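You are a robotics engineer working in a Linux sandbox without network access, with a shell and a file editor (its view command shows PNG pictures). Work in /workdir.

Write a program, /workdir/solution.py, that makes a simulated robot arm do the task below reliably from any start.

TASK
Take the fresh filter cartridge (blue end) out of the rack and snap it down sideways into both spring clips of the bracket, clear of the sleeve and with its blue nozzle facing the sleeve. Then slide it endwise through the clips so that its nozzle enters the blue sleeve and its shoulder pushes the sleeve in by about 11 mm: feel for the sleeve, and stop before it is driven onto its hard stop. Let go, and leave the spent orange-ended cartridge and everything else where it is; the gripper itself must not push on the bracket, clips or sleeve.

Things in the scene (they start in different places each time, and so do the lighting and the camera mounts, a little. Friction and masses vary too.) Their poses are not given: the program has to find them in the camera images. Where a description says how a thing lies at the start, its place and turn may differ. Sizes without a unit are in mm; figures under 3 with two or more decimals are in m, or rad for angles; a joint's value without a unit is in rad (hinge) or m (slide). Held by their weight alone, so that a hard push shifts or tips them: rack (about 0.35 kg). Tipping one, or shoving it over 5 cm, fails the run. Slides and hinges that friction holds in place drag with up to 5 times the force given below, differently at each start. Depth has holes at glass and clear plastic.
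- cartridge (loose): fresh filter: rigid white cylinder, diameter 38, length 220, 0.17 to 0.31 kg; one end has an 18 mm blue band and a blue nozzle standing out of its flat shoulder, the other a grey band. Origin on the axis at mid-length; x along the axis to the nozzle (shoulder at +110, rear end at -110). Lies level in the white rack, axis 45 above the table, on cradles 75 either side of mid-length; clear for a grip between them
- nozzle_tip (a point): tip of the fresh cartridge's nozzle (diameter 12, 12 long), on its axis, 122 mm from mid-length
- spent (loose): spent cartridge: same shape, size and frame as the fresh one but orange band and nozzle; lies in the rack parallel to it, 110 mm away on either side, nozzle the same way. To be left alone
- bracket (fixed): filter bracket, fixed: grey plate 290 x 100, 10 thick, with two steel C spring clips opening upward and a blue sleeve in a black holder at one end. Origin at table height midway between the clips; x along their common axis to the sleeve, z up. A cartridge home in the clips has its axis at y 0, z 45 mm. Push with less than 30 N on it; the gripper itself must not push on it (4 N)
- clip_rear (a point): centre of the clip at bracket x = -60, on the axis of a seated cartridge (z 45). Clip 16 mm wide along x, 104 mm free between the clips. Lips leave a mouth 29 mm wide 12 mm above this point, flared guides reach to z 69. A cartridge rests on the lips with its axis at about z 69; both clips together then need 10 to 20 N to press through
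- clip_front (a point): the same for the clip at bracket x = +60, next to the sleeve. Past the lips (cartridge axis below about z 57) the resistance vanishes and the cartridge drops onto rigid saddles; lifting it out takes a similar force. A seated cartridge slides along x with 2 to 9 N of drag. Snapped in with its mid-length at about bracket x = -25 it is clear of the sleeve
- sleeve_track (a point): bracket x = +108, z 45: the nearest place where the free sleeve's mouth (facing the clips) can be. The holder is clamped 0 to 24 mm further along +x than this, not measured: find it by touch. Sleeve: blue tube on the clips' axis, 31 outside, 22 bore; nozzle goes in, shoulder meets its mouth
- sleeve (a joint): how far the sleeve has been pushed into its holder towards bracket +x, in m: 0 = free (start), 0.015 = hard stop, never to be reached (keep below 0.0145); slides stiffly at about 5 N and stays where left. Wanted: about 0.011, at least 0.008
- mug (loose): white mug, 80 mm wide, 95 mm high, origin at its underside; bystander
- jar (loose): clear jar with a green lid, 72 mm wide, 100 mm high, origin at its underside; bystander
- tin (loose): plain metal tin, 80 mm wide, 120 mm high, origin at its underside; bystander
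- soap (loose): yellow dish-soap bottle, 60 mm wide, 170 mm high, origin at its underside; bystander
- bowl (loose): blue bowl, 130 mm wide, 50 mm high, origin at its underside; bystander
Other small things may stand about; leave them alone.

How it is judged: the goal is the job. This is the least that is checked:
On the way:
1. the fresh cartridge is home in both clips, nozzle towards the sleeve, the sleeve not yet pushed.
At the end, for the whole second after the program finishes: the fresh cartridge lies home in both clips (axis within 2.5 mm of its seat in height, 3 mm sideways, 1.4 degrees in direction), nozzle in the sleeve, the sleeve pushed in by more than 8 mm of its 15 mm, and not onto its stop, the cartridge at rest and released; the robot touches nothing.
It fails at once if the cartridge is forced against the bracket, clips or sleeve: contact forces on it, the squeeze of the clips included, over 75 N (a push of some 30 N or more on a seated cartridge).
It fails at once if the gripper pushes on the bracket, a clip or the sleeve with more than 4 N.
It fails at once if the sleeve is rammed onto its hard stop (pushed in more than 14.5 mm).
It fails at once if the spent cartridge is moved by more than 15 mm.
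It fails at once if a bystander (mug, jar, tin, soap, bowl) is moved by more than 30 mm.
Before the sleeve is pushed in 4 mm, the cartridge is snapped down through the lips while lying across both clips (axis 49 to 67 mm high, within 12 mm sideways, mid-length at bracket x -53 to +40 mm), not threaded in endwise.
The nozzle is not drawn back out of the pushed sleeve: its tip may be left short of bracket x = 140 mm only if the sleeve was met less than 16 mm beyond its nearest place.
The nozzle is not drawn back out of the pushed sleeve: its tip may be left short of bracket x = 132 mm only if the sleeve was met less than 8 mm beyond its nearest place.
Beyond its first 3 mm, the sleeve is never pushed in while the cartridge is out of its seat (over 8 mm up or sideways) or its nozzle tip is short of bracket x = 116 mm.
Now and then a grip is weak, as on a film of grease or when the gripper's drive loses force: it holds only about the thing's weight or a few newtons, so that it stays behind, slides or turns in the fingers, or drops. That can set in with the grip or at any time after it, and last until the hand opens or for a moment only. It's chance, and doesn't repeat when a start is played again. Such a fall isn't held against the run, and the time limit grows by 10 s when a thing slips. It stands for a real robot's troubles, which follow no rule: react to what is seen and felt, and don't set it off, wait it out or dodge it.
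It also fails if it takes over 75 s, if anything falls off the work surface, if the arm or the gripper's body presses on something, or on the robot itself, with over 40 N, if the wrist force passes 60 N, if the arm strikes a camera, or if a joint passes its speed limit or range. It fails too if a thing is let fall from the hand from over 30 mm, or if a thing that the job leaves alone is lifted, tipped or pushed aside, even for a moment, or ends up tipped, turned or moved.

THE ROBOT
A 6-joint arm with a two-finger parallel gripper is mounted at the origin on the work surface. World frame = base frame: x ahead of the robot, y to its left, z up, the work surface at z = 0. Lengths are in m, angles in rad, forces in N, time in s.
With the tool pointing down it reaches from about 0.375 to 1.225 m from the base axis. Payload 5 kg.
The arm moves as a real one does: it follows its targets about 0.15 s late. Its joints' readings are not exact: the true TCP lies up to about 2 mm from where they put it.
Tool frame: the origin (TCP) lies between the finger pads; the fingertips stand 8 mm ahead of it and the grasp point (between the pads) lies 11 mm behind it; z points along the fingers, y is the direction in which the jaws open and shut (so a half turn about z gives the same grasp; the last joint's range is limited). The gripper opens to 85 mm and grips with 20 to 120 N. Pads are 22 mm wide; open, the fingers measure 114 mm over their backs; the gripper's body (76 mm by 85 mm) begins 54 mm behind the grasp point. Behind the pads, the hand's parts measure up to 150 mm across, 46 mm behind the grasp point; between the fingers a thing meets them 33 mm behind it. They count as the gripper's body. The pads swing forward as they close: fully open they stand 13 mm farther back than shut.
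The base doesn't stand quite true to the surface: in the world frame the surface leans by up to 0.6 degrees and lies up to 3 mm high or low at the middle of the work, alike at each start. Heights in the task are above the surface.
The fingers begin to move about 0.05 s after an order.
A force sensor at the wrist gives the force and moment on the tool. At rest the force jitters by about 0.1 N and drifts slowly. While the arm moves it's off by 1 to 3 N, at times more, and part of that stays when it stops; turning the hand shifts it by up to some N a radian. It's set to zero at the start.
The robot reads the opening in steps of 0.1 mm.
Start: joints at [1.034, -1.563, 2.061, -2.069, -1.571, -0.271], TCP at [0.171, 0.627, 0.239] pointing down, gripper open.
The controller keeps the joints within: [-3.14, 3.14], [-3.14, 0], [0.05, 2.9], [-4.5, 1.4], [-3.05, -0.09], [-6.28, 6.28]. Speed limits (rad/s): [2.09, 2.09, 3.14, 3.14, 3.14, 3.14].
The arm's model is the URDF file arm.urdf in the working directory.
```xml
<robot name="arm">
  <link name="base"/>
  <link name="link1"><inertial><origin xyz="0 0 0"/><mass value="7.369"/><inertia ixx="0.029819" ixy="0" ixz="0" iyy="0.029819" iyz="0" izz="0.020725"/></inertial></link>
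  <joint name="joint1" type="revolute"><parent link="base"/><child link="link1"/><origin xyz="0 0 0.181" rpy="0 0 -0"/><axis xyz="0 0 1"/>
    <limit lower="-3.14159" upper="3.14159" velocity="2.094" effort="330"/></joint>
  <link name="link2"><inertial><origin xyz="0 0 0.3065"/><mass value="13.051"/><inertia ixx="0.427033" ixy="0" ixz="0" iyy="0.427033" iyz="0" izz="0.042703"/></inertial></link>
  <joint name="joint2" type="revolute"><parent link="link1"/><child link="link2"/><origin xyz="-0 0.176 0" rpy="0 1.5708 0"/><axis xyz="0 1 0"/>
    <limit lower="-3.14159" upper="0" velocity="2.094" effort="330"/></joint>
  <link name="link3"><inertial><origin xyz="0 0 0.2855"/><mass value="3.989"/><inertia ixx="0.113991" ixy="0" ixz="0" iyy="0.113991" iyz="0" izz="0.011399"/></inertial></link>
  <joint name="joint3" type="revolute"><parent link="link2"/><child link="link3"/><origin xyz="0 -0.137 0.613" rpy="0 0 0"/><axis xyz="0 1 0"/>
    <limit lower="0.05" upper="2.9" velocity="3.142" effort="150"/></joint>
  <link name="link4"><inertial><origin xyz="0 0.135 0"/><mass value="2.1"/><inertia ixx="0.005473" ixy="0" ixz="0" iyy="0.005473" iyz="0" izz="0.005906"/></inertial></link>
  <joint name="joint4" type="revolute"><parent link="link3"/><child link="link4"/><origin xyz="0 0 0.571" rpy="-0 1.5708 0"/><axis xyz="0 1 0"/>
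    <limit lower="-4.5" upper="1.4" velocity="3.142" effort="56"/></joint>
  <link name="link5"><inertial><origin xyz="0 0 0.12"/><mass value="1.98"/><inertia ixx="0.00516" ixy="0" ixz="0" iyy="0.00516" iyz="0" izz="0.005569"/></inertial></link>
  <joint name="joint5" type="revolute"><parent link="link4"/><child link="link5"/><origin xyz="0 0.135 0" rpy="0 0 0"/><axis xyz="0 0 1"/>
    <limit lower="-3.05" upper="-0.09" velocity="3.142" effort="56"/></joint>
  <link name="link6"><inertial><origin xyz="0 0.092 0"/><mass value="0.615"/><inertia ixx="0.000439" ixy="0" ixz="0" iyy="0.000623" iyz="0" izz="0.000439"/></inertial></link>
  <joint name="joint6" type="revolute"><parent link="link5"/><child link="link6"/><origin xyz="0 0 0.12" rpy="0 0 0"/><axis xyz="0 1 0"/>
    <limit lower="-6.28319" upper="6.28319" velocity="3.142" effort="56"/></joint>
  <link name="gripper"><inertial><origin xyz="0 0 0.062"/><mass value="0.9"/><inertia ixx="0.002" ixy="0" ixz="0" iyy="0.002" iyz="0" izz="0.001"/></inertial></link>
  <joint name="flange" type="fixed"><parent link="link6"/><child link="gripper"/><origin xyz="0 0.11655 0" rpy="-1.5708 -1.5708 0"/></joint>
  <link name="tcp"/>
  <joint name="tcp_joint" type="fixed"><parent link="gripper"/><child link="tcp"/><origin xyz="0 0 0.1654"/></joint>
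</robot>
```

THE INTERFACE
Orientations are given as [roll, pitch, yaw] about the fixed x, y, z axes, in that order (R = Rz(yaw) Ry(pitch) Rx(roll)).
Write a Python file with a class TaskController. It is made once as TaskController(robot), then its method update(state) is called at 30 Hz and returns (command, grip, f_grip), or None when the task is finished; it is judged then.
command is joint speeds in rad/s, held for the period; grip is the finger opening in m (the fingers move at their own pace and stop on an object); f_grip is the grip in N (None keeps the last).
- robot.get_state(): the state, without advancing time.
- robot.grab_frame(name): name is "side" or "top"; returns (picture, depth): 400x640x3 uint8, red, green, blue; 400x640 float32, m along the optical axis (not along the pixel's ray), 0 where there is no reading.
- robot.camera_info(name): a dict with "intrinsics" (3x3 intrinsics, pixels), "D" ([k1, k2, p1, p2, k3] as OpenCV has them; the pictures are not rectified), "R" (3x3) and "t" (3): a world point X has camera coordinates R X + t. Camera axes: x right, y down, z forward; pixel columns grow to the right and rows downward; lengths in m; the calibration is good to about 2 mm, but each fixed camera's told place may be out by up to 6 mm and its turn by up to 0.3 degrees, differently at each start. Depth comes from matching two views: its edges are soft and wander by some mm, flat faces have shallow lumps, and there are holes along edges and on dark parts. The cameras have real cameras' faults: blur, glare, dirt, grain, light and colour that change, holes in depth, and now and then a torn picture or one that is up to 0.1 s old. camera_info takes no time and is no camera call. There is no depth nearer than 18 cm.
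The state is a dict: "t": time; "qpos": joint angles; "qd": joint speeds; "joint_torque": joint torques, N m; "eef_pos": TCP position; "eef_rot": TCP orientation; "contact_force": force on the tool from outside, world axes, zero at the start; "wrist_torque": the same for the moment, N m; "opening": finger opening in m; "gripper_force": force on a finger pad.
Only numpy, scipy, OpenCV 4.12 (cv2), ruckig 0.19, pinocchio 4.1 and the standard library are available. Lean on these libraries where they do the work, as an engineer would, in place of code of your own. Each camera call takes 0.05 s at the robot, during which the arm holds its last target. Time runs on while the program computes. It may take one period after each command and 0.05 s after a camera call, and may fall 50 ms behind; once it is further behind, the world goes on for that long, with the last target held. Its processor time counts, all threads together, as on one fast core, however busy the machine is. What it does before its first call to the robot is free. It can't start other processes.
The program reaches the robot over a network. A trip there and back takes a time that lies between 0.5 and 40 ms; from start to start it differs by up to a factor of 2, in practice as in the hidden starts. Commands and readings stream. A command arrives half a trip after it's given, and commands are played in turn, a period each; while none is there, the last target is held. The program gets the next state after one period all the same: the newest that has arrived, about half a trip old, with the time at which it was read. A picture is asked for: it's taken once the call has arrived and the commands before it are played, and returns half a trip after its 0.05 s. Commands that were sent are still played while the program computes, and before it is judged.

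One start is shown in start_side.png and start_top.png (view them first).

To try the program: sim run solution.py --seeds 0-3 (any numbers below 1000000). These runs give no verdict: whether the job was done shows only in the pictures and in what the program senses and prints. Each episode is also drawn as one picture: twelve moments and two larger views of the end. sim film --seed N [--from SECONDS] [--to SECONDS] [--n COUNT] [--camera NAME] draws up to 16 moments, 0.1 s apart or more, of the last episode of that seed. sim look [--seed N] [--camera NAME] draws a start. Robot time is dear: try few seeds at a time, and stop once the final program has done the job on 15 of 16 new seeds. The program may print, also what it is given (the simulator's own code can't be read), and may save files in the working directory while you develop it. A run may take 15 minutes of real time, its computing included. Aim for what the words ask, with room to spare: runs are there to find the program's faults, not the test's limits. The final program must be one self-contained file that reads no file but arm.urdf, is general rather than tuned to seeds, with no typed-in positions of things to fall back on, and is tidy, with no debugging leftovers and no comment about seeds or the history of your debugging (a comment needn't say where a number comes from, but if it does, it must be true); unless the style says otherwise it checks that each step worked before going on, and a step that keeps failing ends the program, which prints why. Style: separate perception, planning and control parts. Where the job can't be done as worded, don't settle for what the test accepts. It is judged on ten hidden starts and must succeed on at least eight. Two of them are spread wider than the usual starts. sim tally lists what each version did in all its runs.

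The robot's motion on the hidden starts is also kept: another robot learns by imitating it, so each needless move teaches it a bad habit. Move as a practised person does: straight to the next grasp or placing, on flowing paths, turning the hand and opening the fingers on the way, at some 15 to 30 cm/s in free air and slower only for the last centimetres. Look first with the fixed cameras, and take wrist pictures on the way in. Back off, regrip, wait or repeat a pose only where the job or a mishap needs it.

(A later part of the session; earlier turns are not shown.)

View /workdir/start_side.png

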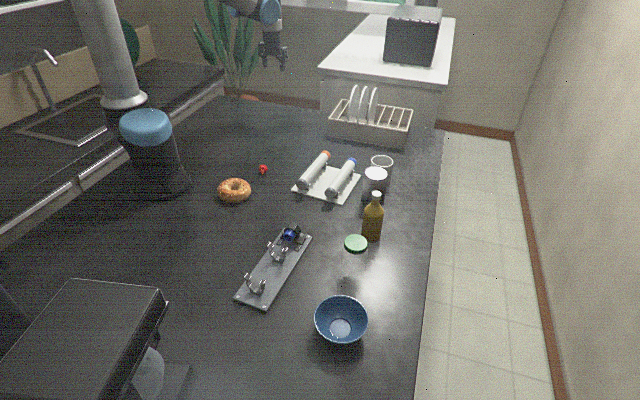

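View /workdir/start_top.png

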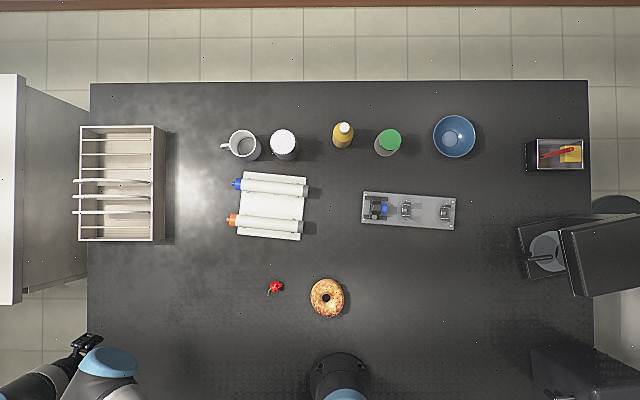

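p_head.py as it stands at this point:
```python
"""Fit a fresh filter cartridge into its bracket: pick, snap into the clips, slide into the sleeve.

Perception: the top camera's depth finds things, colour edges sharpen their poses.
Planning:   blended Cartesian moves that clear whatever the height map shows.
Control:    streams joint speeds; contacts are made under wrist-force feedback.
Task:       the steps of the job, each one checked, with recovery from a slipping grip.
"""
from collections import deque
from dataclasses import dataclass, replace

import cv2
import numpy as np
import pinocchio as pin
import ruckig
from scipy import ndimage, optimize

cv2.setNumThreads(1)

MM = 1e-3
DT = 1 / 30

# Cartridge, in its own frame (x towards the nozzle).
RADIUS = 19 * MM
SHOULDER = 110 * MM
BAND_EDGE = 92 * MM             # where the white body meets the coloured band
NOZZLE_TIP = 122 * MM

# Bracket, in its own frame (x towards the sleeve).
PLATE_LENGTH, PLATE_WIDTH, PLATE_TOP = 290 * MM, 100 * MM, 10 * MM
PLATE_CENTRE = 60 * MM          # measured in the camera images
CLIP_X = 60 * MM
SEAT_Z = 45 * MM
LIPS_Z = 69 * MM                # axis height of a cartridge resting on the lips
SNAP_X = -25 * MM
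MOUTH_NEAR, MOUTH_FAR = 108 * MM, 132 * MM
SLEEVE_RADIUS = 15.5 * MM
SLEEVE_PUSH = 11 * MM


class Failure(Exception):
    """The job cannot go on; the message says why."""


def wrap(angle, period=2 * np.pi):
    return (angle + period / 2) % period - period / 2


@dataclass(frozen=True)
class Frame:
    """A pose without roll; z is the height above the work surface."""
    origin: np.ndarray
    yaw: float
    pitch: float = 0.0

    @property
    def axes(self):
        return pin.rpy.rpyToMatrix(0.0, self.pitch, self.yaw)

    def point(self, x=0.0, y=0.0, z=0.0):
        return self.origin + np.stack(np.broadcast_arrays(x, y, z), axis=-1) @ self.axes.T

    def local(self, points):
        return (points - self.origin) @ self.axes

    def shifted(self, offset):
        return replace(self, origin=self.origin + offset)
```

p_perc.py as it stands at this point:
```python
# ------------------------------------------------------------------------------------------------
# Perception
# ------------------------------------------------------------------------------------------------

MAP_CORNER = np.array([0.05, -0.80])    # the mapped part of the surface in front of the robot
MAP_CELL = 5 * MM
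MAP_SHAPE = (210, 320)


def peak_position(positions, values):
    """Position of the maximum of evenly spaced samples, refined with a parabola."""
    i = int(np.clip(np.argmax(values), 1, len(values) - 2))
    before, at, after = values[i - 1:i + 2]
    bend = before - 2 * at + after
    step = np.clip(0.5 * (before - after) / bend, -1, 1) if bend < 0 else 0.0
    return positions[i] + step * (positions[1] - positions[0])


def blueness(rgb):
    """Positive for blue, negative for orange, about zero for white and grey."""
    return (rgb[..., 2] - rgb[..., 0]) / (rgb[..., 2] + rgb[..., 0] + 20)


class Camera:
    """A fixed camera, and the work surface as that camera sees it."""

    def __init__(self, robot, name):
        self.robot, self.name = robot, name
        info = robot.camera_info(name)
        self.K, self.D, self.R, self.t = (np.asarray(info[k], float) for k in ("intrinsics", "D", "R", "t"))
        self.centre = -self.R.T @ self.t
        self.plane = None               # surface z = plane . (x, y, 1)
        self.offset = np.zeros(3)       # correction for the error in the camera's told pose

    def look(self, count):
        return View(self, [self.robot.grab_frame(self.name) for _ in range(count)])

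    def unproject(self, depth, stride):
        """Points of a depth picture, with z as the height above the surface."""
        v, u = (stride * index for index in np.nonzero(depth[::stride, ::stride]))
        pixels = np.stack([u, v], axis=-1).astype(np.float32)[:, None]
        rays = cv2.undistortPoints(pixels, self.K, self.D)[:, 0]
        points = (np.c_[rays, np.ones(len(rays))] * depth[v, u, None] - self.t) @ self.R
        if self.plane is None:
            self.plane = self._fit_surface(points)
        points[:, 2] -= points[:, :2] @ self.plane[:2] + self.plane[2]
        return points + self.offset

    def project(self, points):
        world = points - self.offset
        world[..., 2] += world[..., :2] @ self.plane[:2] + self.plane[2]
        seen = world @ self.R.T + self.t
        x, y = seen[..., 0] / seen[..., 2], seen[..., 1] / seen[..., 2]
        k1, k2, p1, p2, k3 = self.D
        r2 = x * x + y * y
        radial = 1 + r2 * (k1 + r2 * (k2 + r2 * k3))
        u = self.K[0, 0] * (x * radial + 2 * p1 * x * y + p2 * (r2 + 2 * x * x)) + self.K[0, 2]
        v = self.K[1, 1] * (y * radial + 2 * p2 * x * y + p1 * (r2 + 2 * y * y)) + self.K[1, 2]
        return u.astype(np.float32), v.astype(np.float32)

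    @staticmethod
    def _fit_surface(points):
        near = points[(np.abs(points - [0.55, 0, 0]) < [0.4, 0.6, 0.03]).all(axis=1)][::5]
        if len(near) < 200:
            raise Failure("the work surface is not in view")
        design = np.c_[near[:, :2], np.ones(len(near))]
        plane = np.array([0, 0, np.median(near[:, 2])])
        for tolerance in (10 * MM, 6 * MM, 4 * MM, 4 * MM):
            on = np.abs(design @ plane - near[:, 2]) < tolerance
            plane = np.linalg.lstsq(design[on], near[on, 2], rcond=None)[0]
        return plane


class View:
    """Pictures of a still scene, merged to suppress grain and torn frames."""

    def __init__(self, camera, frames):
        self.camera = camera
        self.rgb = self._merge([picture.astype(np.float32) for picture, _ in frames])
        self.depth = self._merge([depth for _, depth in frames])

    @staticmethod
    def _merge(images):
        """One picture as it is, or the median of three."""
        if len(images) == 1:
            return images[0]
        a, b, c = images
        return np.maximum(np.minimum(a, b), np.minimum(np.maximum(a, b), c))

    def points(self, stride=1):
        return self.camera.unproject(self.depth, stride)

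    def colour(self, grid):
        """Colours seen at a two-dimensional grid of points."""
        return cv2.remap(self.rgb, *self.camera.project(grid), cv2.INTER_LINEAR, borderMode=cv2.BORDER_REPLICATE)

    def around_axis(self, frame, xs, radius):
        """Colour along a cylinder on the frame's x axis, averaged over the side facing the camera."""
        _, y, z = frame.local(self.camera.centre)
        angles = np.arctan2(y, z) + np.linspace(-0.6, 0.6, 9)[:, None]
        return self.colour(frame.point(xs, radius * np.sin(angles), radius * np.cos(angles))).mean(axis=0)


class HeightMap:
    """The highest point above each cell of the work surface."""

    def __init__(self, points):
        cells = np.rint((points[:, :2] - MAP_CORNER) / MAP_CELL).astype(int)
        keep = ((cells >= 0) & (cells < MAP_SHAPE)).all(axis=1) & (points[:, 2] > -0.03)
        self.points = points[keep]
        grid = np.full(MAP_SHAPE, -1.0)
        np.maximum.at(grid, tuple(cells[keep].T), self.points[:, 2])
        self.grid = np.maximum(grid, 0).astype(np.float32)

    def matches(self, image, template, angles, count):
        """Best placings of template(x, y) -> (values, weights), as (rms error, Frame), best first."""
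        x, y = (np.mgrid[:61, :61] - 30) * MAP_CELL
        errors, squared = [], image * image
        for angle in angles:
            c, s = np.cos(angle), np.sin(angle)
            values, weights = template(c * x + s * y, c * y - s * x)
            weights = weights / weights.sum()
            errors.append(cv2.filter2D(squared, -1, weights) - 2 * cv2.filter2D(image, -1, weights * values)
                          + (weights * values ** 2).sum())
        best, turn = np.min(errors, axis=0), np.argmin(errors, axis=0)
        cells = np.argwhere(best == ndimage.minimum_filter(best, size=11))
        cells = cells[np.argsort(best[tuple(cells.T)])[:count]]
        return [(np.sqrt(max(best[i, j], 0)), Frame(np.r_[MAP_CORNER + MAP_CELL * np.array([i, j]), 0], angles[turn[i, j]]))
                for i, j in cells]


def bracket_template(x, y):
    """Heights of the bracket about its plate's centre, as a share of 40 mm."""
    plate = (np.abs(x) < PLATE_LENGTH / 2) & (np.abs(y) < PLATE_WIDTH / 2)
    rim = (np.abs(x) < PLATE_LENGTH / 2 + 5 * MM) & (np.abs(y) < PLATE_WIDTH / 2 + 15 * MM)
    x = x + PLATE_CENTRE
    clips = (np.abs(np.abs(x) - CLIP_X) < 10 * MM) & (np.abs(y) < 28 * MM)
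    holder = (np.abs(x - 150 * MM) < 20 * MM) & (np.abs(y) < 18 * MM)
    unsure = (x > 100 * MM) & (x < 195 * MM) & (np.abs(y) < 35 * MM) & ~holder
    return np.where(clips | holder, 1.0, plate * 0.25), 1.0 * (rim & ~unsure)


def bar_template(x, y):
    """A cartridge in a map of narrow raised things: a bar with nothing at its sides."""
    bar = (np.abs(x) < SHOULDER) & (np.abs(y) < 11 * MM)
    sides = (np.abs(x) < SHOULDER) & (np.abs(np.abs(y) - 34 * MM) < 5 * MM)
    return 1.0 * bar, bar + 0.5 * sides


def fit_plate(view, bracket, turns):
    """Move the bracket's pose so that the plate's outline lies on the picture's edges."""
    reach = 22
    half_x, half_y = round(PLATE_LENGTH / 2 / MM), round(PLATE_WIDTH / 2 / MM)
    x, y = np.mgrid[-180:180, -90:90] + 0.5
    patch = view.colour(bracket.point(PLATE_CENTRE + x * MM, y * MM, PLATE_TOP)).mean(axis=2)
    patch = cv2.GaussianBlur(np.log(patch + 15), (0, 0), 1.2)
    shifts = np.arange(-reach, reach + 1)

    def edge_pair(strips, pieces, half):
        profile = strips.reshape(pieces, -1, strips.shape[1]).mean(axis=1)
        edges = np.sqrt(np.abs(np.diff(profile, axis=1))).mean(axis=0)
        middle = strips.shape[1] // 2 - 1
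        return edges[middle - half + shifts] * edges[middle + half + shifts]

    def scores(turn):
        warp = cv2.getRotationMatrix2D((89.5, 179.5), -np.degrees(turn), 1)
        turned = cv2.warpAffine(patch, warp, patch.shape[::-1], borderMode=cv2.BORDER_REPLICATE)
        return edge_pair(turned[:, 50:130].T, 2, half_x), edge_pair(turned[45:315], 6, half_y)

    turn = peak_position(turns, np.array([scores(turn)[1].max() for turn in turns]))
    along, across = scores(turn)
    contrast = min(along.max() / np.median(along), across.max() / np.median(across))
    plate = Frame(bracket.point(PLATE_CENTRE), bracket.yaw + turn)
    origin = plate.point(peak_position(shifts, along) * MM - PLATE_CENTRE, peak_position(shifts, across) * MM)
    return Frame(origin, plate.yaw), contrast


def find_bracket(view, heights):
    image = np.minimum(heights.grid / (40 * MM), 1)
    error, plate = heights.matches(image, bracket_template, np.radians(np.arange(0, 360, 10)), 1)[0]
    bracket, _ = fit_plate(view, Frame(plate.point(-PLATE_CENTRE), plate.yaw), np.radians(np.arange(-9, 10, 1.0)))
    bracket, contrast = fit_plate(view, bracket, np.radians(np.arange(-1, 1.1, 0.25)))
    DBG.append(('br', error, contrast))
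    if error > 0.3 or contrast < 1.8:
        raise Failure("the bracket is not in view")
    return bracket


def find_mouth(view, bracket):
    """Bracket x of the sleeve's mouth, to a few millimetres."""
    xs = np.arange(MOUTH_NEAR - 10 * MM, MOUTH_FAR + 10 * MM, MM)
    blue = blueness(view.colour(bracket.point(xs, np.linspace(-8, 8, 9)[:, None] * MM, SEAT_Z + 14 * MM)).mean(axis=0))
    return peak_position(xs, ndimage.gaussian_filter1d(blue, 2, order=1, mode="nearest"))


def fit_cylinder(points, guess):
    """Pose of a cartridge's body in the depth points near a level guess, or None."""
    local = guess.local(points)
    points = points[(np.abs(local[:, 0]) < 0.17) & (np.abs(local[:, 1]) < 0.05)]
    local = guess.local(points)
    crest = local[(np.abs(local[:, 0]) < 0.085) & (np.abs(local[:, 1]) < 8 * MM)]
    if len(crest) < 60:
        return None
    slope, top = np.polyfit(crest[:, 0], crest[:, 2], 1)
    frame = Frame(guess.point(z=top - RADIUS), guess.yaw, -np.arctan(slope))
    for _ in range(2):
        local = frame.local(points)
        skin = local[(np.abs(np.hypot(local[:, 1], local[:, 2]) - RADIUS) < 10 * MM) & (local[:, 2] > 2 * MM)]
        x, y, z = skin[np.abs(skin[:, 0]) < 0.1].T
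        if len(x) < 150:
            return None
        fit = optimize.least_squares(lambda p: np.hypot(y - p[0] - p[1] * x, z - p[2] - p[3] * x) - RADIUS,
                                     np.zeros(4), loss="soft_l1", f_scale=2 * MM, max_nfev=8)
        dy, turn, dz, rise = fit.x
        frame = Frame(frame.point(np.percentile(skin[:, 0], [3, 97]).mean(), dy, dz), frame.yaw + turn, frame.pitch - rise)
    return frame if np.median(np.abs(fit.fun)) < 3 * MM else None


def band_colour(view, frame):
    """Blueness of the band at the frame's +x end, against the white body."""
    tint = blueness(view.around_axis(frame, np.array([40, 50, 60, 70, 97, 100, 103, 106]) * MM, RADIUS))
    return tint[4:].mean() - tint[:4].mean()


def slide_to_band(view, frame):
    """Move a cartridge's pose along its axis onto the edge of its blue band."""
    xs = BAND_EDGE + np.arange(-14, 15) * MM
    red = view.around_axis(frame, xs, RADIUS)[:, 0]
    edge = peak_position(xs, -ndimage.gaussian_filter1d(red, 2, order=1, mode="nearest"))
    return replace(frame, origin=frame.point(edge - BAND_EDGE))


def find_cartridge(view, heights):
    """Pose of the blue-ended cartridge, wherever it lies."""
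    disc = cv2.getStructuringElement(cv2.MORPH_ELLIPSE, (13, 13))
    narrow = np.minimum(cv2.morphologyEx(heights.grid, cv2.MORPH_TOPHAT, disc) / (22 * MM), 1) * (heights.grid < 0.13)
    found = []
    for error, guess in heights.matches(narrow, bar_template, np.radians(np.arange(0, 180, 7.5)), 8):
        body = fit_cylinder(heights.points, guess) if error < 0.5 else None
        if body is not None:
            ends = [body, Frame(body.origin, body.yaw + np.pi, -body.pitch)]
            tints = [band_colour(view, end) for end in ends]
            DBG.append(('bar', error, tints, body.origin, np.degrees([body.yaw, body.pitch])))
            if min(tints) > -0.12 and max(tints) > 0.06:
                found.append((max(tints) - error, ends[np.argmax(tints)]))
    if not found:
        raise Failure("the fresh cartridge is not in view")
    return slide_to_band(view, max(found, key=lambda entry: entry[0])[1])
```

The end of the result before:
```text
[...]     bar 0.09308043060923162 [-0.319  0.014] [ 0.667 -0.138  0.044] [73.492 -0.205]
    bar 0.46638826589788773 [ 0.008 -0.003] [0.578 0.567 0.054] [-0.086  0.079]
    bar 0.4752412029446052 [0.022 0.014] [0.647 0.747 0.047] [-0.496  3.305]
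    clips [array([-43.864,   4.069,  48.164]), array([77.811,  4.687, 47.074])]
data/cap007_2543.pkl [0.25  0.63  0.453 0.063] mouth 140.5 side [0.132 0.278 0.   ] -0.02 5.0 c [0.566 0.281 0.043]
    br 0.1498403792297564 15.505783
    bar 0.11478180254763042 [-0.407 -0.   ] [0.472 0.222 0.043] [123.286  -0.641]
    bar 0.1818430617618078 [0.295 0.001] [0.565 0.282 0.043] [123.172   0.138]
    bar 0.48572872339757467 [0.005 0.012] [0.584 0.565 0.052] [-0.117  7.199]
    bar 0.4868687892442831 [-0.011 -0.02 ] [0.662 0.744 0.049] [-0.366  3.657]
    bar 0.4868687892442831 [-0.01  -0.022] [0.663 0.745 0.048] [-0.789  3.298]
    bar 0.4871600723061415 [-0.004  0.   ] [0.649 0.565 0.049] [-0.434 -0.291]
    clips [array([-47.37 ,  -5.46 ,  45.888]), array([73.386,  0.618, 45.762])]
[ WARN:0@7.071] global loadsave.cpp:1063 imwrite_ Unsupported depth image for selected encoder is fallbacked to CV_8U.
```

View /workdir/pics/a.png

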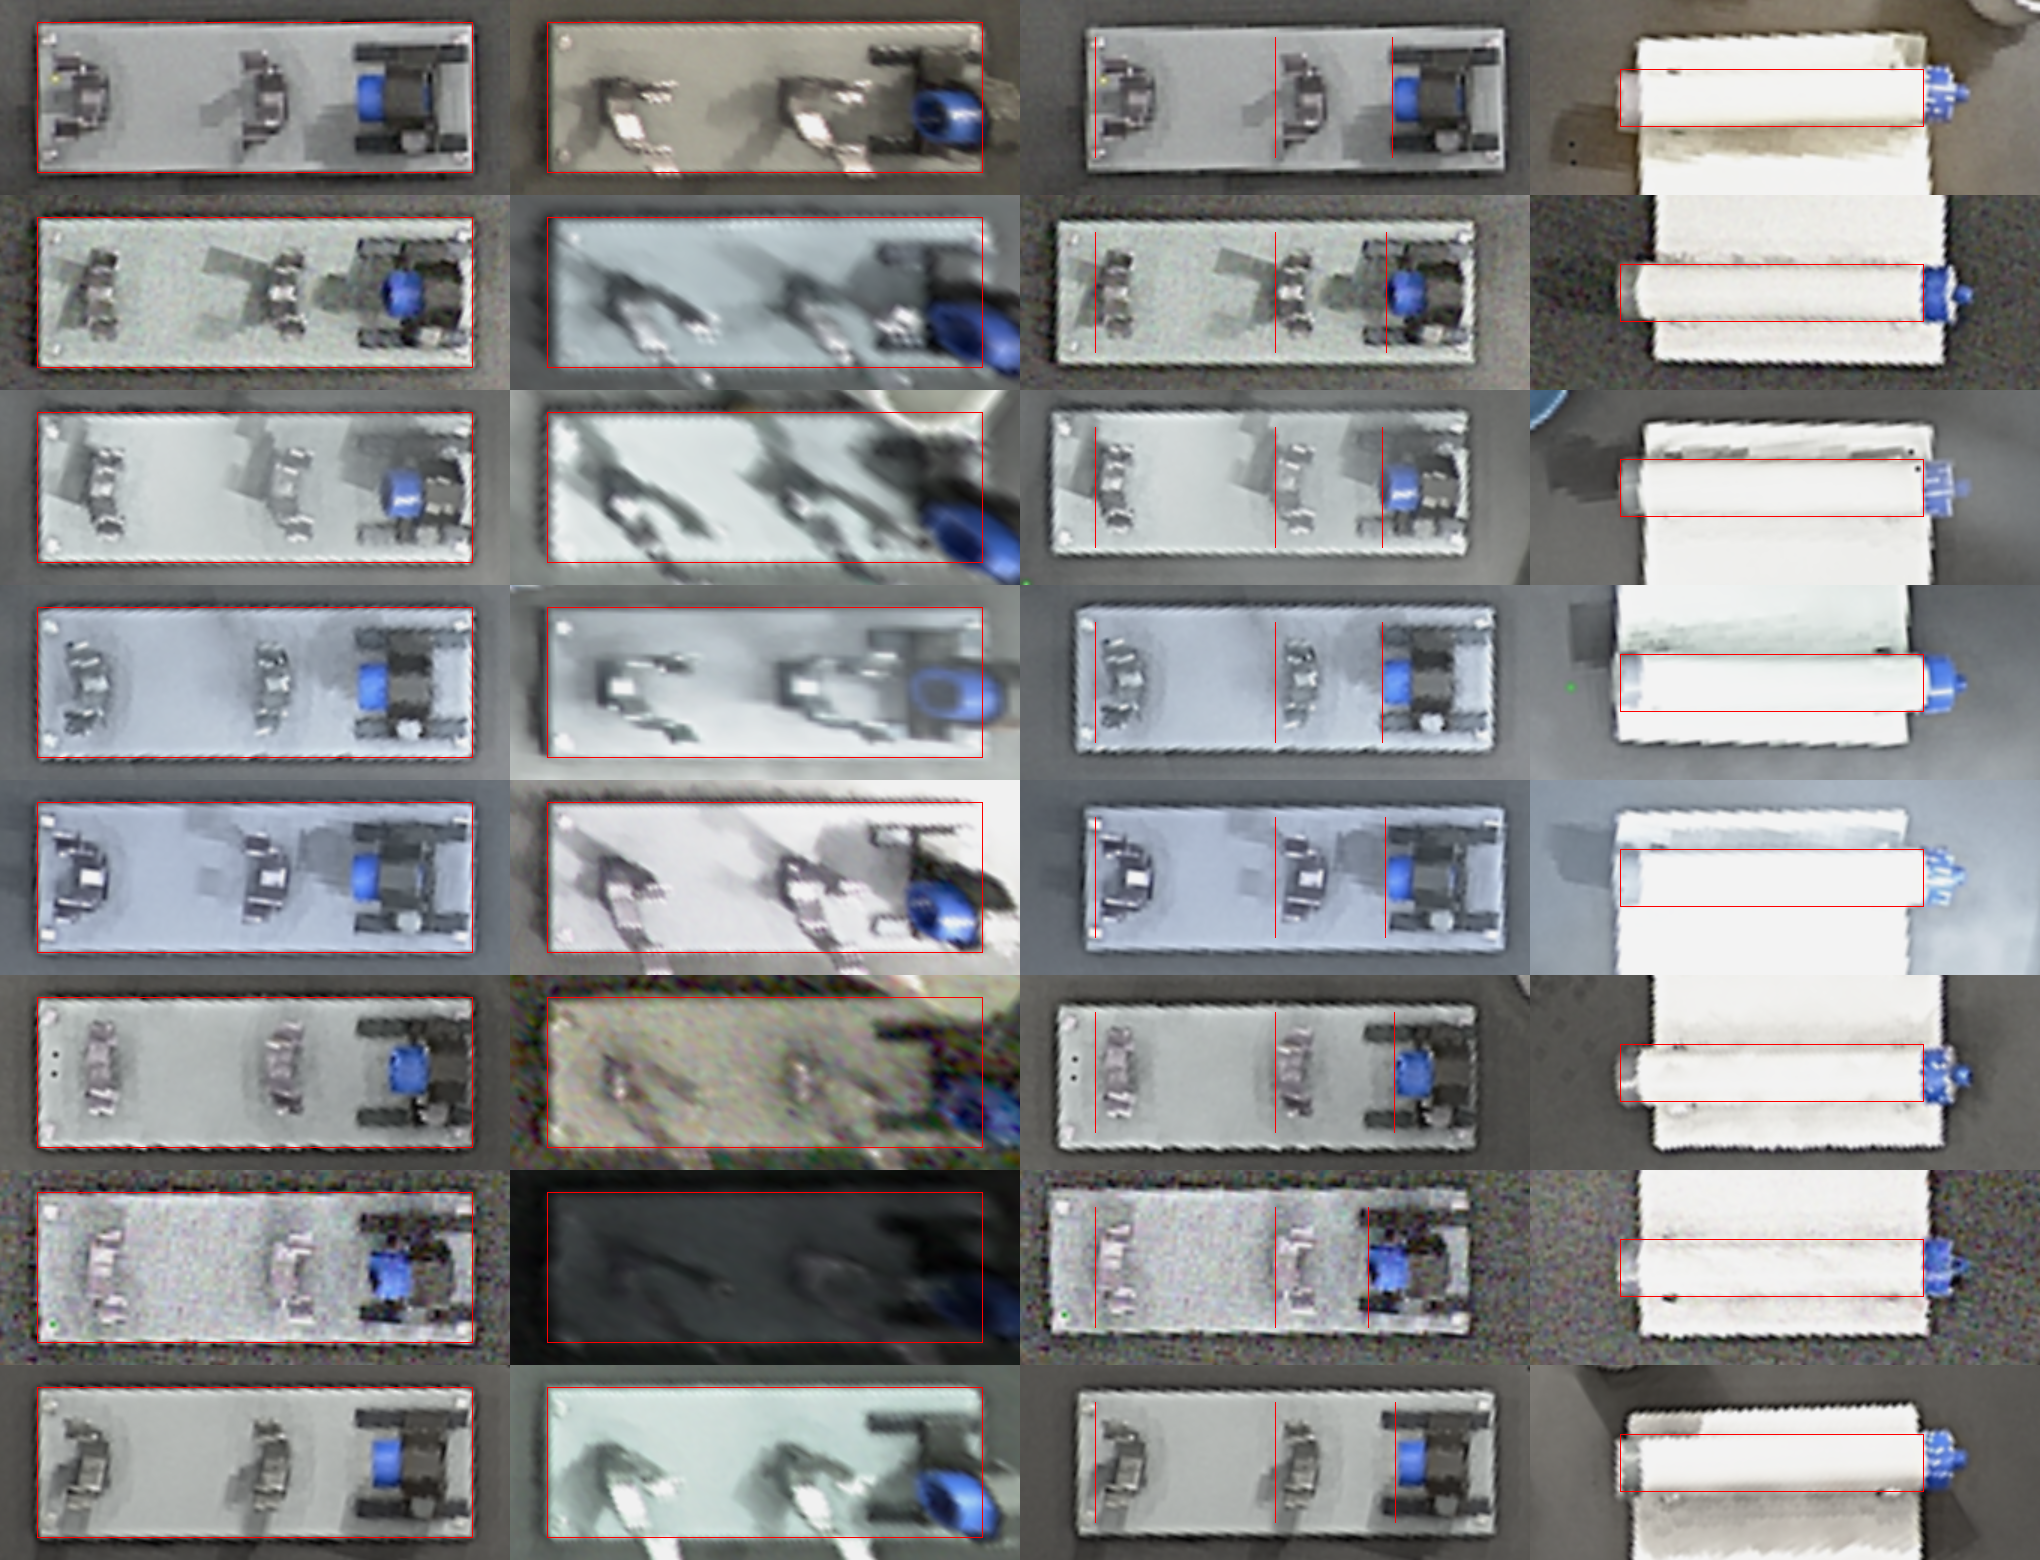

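```bash
cd /workdir; python3 - <<'E'
h=open('p_head.py').read().replace("PLATE_CENTRE = 60","PLATE_CENTRE = 45").replace("import ndimage, optimize","import fft, ndimage, optimize")
open('p_head.py','w').write(h)
s=open('p_perc.py').read()
s=s.replace("MAP_SHAPE = (210, 320)","MAP_SHAPE = (216, 320)")
s=s.replace('''        self.plane = None               # surf''','''        block_centres = np.stack(np.meshgrid(np.arange(3.5, 640, 8), np.arange(3.5, 400, 8)), axis=-1)
        rays = cv2.undistortPoints(block_centres.reshape(-1, 1, 2), self.K, self.D).reshape(block_centres.shape)
        self.rays = cv2.resize(np.dstack([rays, np.ones(rays.shape[:2])]) @ self.R, (640, 400))
        self.plane = None               # surf''')
a=s.index("        v, u = (stride");b=s.index("        if self.plane is None")
s=s[:a]+'''        depth = depth[::stride, ::stride]
        seen = (depth > 0) & (depth < 1.8)
        points = self.centre + self.rays[::stride, ::stride][seen] * depth[seen, None]
'''+s[b:]
a=s.index("    def matches(");b=s.index("def bracket_template")
s=s[:a].rstrip()+'''


class Matcher:
    """Finds a shape, at any turn, in a map. shape(x, y) gives its values and their weights."""

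    def __init__(self, shape, angles):
        self.angles = angles
        x, y = np.meshgrid(*(-fft.fftfreq(n, 1 / n) * MAP_CELL for n in MAP_SHAPE), indexing="ij")
        self.kernels = []
        for angle in angles:
            c, s = np.cos(angle), np.sin(angle)
            values, weights = np.float32(shape(c * x + s * y, c * y - s * x))
            weights /= weights.sum()
            self.kernels.append((fft.rfft2(weights), fft.rfft2(-2 * weights * values), (weights * values ** 2).sum()))

    def find(self, image, count):
        """The best placings as (rms error, Frame), best first."""
        squared, plain = fft.rfft2(image * image), fft.rfft2(image)
        errors = np.array([fft.irfft2(squared * a + plain * b) + c for a, b, c in self.kernels])
        best = errors.min(axis=0)
        cells = np.argwhere(best == cv2.erode(best, np.ones((11, 11))))
        cells = cells[np.argsort(best[tuple(cells.T)])[:count]]
        return [(np.sqrt(max(best[i, j], 0)),
                 Frame(np.r_[MAP_CORNER + MAP_CELL * np.array([i, j]), 0], self.angles[errors[:, i, j].argmin()]))
                for i, j in cells]


'''+s[b:]
s=s.replace("def fit_plate(",'''BRACKET_MATCHER = Matcher(bracket_template, np.radians(np.arange(0, 360, 10)))
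BAR_MATCHER = Matcher(bar_template, np.radians(np.arange(0, 180, 7.5)))


def fit_plate(''')
s=s.replace("heights.matches(image, bracket_template, np.radians(np.arange(0, 360, 10)), 1)[0]","BRACKET_MATCHER.find(image, 1)[0]")
s=s.replace("heights.matches(narrow, bar_template, np.radians(np.arange(0, 180, 7.5)), 8)","BAR_MATCHER.find(narrow, 6)")
s=s.replace("(np.abs(x - 150 * MM) < 20 * MM)","(np.abs(x - 145 * MM) < 15 * MM)").replace("(x > 100 * MM) & (x < 195 * MM)","(x > 100 * MM) & (x < 185 * MM)")
a=s.index("    found = []\n")
s=s[:a]+'''    raised = heights.points[heights.points[:, 2] > 14 * MM]
    best, best_score = None, 0.03
    for error, guess in BAR_MATCHER.find(narrow, 6):
        body = fit_cylinder(raised, guess) if error < 0.5 else None
        if body is not None:
            ends = [body, Frame(body.origin, body.yaw + np.pi, -body.pitch)]
            tints = [band_colour(view, end) for end in ends]
            DBG.append(('bar', error, tints, body.origin, np.degrees([body.yaw, body.pitch])))
            score = sum(tints) - 0.2 * error
            if score > best_score:
                best, best_score = ends[np.argmax(tints)], score
    if best is None:
        raise Failure("the fresh cartridge is not in view")
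    return slide_to_band(view, best)


'''
open('p_perc.py','w').write(s)
E
python3 t1.py 2>&1 | grep -v bar
cat > p_ctl.py <<'E'
class Scene:
    """What the cameras tell about the job at the start."""

    def __init__(self, robot):
        self.top, self.side = Camera(robot, "top"), Camera(robot, "side")
        top_view, side_view = self.top.look(3), self.side.look(1)
        self.heights = HeightMap(top_view.points())
        bracket = find_bracket(top_view, self.heights)
        self.mouth = float(np.clip(find_mouth(top_view, bracket), MOUTH_NEAR, MOUTH_FAR))
        cartridge = find_cartridge(top_view, self.heights)

        # The two cameras' pose errors are independent, so the middle between them is nearer the truth.
        side_view.points(stride=3)
        from_side, contrast = fit_plate(side_view, bracket, np.radians(np.arange(-1.5, 1.6, 0.5)))
        gap = from_side.origin - bracket.origin
        if contrast > 1.8 and np.linalg.norm(gap) < 20 * MM:
            self.top.offset, self.side.offset = gap / 2, -gap / 2
        self.bracket, self.cartridge = bracket.shifted(self.top.offset), cartridge.shifted(self.top.offset)
        self.plane = (self.top.plane + self.side.plane) / 2


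# ------------------------------------------------------------------------------------------------
# Planning
# ------------------------------------------------------------------------------------------------

TURN_RADIUS = 0.2               # lever that turns the hand's angles into path length


@dataclass
class Leg:
    """A straight move to a hand pose (x, y, z, yaw, pitch).

    It may cover its first `lead` while the leg before ends, and its last `tail` after the next begins.
    """
    goal: np.ndarray
    speed: float = 0.3
    lead: float = 0.0
    tail: float = 0.0


def profile(length, speed):
    """Distance covered after each period of a jerk-limited move from rest to rest."""
    request, result = ruckig.InputParameter(1), ruckig.Trajectory(1)
    request.current_position, request.target_position = [0.0], [length]
    request.max_velocity, request.max_acceleration, request.max_jerk = [speed], [0.8], [5.0]
    ruckig.Ruckig(1).calculate(request, result)
    times = np.minimum(np.arange(DT, result.duration + DT, DT), result.duration)
    return np.array([result.at_time(t)[0][0] for t in times])


def blend(start, legs):
    """Hand poses, one a period, along legs that overlap in time so that the corners are rounded."""
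    steps = np.zeros((0, 5))
    here, tail_periods = start, 0
    for leg in legs:
        move = leg.goal - here
        length = np.linalg.norm(move * [1, 1, 1, TURN_RADIUS, TURN_RADIUS])
        if length < 0.1 * MM:
            continue
        covered = profile(length, leg.speed)
        begin = len(steps) - min(tail_periods, np.count_nonzero(covered < leg.lead))
        steps = np.pad(steps, ((0, max(begin + len(covered) - len(steps), 0)), (0, 0)))
        steps[begin:begin + len(covered)] += np.outer(np.diff(covered, prepend=0) / length, move)
        here, tail_periods = leg.goal, np.count_nonzero(length - covered < leg.tail)
    return start + np.cumsum(steps, axis=0)


# ------------------------------------------------------------------------------------------------
# Control
# ------------------------------------------------------------------------------------------------

GRASP_BEHIND_TCP = 11 * MM
JOINT_SPEED = 0.7 * np.array([2.09, 2.09, 3.14, 3.14, 3.14, 3.14])


class Arm:
    """Steers the grasp point. Poses are (x, y, height above the surface, yaw, pitch), fingers down."""

    def __init__(self):
        self.model = pin.buildModelFromUrdf("arm.urdf")
        self.data = self.model.createData()
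        self.tcp = self.model.getFrameId("tcp")
        self.plane = np.zeros(3)
        self.state = self.joints = self.target = None
        self.opening, self.squeeze = 85 * MM, None
        self.zero = np.zeros(6)
        self.wrenches = deque(maxlen=5)

    def sense(self, state):
        self.state = state
        self.wrenches.append(np.r_[state["contact_force"], state["wrist_torque"]])

    def start(self, plane):
        self.plane = plane
        self.joints = np.array(self.state["qpos"])
        self.target = np.r_[self.position, wrap(self.state["eef_rot"][2]), 0.0]

    @property
    def position(self):
        """Measured place of the grasp point."""
        fingers = pin.rpy.rpyToMatrix(np.asarray(self.state["eef_rot"], float))[:, 2]
        point = self.state["eef_pos"] - GRASP_BEHIND_TCP * fingers
        return point - [0, 0, point[:2] @ self.plane[:2] + self.plane[2]]

    def tare(self):
        self.zero = np.mean(self.wrenches, axis=0)

    def load(self, frame):
        """Force and moment on the hand since the last tare, in the frame's axes."""
        return (self.wrenches[-1] - self.zero).reshape(2, 3) @ frame.axes

    def command(self, pose=None):
        """The command that takes the hand to a pose in one period."""
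        if pose is not None:
            self.target = np.array(pose)
        speeds = (self._solve(self.target) - self.joints) / DT
        speeds /= max(1.0, np.max(np.abs(speeds) / JOINT_SPEED))
        self.joints = self.joints + speeds * DT
        return speeds, self.opening, self.squeeze

    def _solve(self, pose):
        lean = pin.exp3(np.array([self.plane[1], -self.plane[0], 0.0]))
        rotation = lean @ pin.rpy.rpyToMatrix(np.pi, pose[4], pose[3])
        point = pose[:3] + [0, 0, pose[:2] @ self.plane[:2] + self.plane[2]] + GRASP_BEHIND_TCP * rotation[:, 2]
        joints = self.joints.copy()
        for _ in range(3):
            jacobian = pin.computeFrameJacobian(self.model, self.data, joints, self.tcp, pin.LOCAL_WORLD_ALIGNED)
            now = pin.updateFramePlacement(self.model, self.data, self.tcp)
            error = np.r_[point - now.translation, pin.log3(rotation @ now.rotation.T)]
            joints += np.linalg.solve(jacobian.T @ jacobian + 1e-6 * np.eye(6), jacobian.T @ error)
        if (joints < self.model.lowerPositionLimit + 0.02).any() or (joints > self.model.upperPositionLimit - 0.02).any():
            raise Failure("a pose lies beyond the joints' range")
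        return joints

    def hold(self, seconds):
        for _ in range(round(seconds / DT)):
            yield self.command()


E
cat > p_task0.py <<'E'
import pickle
DBG=[]
class TaskController:
    def __init__(s, robot):
        s.robot=robot; s.arm=Arm(); s.g=s.run(); s.log=[]; s.ph=''; s.pics={}
    def update(s, st):
        s.arm.sense(st)
        c=next(s.g,None)
        b=s.sc.bracket
        s.log.append((s.ph,st['t'],*b.local(s.arm.position),*b.local(s.arm.target[:3]),s.arm.target[3]-b.yaw,*s.arm.load(b).ravel(),st['opening'],st['gripper_force'],np.abs(st['qpos']-s.arm.joints).max()))
        if c is None:
            pickle.dump((s.log,s.pics,b,s.sc.mouth),open('data/log_%d.pkl'%(b.origin[0]*1e4),'wb'));print('log',int(b.origin[0]*1e4),s.sc.mouth,s.sc.top.offset,s.sc.plane)
        return c
    def pic(s,n):
        s.pics[n]={c:s.robot.grab_frame(c) for c in('top','side')}
    def go(s,legs):
        for p in blend(s.arm.target,legs): yield s.arm.command(p)
    def run(s):
        a=s.arm; s.sc=sc=Scene(s.robot); a.start(sc.plane); b,c=sc.bracket,sc.cartridge
        s.ph='reach'; a.opening=.066; a.squeeze=20
        g=c.point(0); P=lambda p,z,y:np.r_[p[:2],z,y,0]
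        yield from s.go([Leg(P(g,.17,c.yaw),tail=.08),Leg(P(g,.043,c.yaw),.2,lead=.06)])
        s.ph='settle'
        yield from a.hold(.5); a.tare(); s.ph='close'
        c=Frame(c.origin,c.yaw)
        while a.state['opening']>.0395:
            a.opening=max(a.opening-.035*DT,.03)
            yield a.command()
            f=a.load(c)[0,1]
            if abs(f)>.7:
                off=np.sign(f)*(a.state['opening']-.038)/2; print('off',off)
                a.opening=a.state['opening']; s.ph='centre'
                yield from s.go([Leg(a.target+np.r_[c.axes[:,1]*off,0,0])])
                b=b.shifted(c.axes[:,1]*off)
                break
        s.ph='grip';a.opening=0; a.squeeze=80
        yield from a.hold(.6)
        s.ph='carry'; h=b.point(SNAP_X)
        yield from s.go([Leg(P(a.target,.125,c.yaw),.2,tail=.045),Leg(P(h,.125,b.yaw),lead=.03,tail=.03),Leg(P(h,.082,b.yaw),.15,lead=.02)])
        s.ph='hover'
        yield from a.hold(.5); s.pic('hover'); yield from a.hold(.2); a.tare(); s.ph='press'
        while True:
            F,M=a.load(b); z=a.target[2]
            vy=np.clip(.0008*np.sign(F[1])*max(abs(F[1])-.7,0),-.01,.01)
            vz=-.012 if z>.051 else -.004
            if z<.037 or (z<.051 and F[2]>10) or F[2]>35: break
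            yield a.command(a.target+DT*np.r_[b.axes@[0,vy,vz],0,0])
        s.ph='seated'
        yield from a.hold(.3)
        for i in range(20):
            F,M=a.load(b)
            yield a.command(a.target+DT*np.r_[b.axes@[0,.0003*F[1],.0003*(F[2]-2)],0,0])
        s.ph='slide'; x0=b.local(a.target[:3])[0]
        while True:
            F,M=a.load(b); x=b.local(a.target[:3])[0]
            if x>x0+sc.mouth-.085+.009 or F[0]<-32: break
            yield a.command(a.target+DT*np.r_[b.axes@[.012,.0003*F[1],.0003*(F[2]-2)],0,0])
        s.ph='end'
        yield from a.hold(.5); s.pic('end'); a.opening=.06
        yield from a.hold(.5)
        yield from s.go([Leg(P(a.target,.16,b.yaw),.25)])
        yield from a.hold(.3); s.pic('up')
E
cat p_head.py p_perc.py p_ctl.py p_task0.py > dev0.py; sim run dev0.py --seeds 0-1
```

```text
[ WARN:0@1.796] global loadsave.cpp:1063 imwrite_ Unsupported depth image for selected encoder is fallbacked to CV_8U.
data/cap000_921.pkl [0.079 0.034 0.04  0.017] mouth 123.4 side [3.356 1.146 0.   ] -0.02 4.1 c [0.599 0.167 0.044]
    br 0.19241397 14.07126
    clips [array([-64.836,  -1.194,  46.043]), array([57.69 , -4.191, 45.982])]
data/cap001_920.pkl [0.236 0.128 0.038 0.012] mouth 119.4 side [-0.532 -7.167  0.   ] 0.19 4.1 c [ 0.509 -0.217  0.044]
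    br 0.1551949 14.753558
    clips [array([-57.733,   2.815,  47.414]), array([63.439,  3.724, 45.983])]
data/cap002_917.pkl [0.157 0.145 0.113 0.012] mouth 116.9 side [-5.817 -5.61   0.   ] 0.12 4.0 c [ 0.556 -0.081  0.045]
    br 0.1519305 14.431155
    clips [array([-57.194,   4.56 ,  46.453]), array([62.099,  3.832, 45.693])]
data/cap003_923.pkl [0.14  0.145 0.115 0.012] mouth 116.5 side [ 4.839 -9.532  0.   ] -0.03 4.4 c [0.384 0.345 0.043]
    br 0.1551787 20.754923
    clips [array([-61.571,  -2.57 ,  47.786]), array([56.409,  4.617, 45.913])]
data/cap004_2537.pkl [0.142 0.114 0.126 0.011] mouth 118.8 side [ 0.544 -2.45   0.   ] 0.36 4.0 c [0.537 0.313 0.044]
    br 0.15344098 18.401552
    clips [array([-64.344,   2.227,  47.898]), array([54.965,  1.632, 47.031])]
data/cap005_2534.pkl [0.114 0.143 0.121 0.012] mouth 124.7 side [ 0.374 -6.295  0.   ] 0.65 4.9 c [ 0.427 -0.272  0.044]
    br 0.1522578 18.680466
    clips [array([-58.487,  -1.138,  45.899]), array([62.12 ,  0.83 , 45.377])]
data/cap006_2540.pkl [0.159 0.115 0.132 0.012] mouth 107.6 side [5.422 2.285 0.   ] -0.11 2.0 c [ 0.564 -0.095  0.044]
    br 0.17398953 11.288171
    clips [array([-57.967,   4.327,  47.59 ]), array([64.41 ,  4.859, 46.285])]
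data/cap007_2543.pkl [0.126 0.131 0.134 0.014] mouth 126.9 side [0.138 0.286 0.   ] -0.02 5.0 c [0.566 0.281 0.043]
    br 0.1450861 15.423306
    clips [array([-62.373,  -5.444,  45.888]), array([58.385,  0.614, 45.762])]
seed 0: ran (22.65 s, 0.08 s of it while the program computed)
  peaks (forces smoothed over 0.04 s; joint_speed as a share of its limit): {'wrist_N': 31.25, 'joint_speed': 0.33}
  printed:
    off -0.00040000000000000105
    log 5013 0.11694187388941647 [-0.00291802 -0.00283887  0.        ] [-0.00289287 -0.00155481  0.00670425]
seed 1: ran (21.08 s, 0.09 s of it while the program computed)
  peaks (forces smoothed over 0.04 s; joint_speed as a share of its limit): {'wrist_N': 24.1, 'joint_speed': 0.33}
  printed:
    off -0.00040000000000000105
    log 4859 0.11650943151116373 [ 0.00249324 -0.00490669  0.        ] [-0.00290163 -0.00115362  0.00031369]
seed 0 drawn, picture: /workdir/pics/film_10_0.png
seed 1 drawn, picture: /workdir/pics/film_10_1.png
2 run
```

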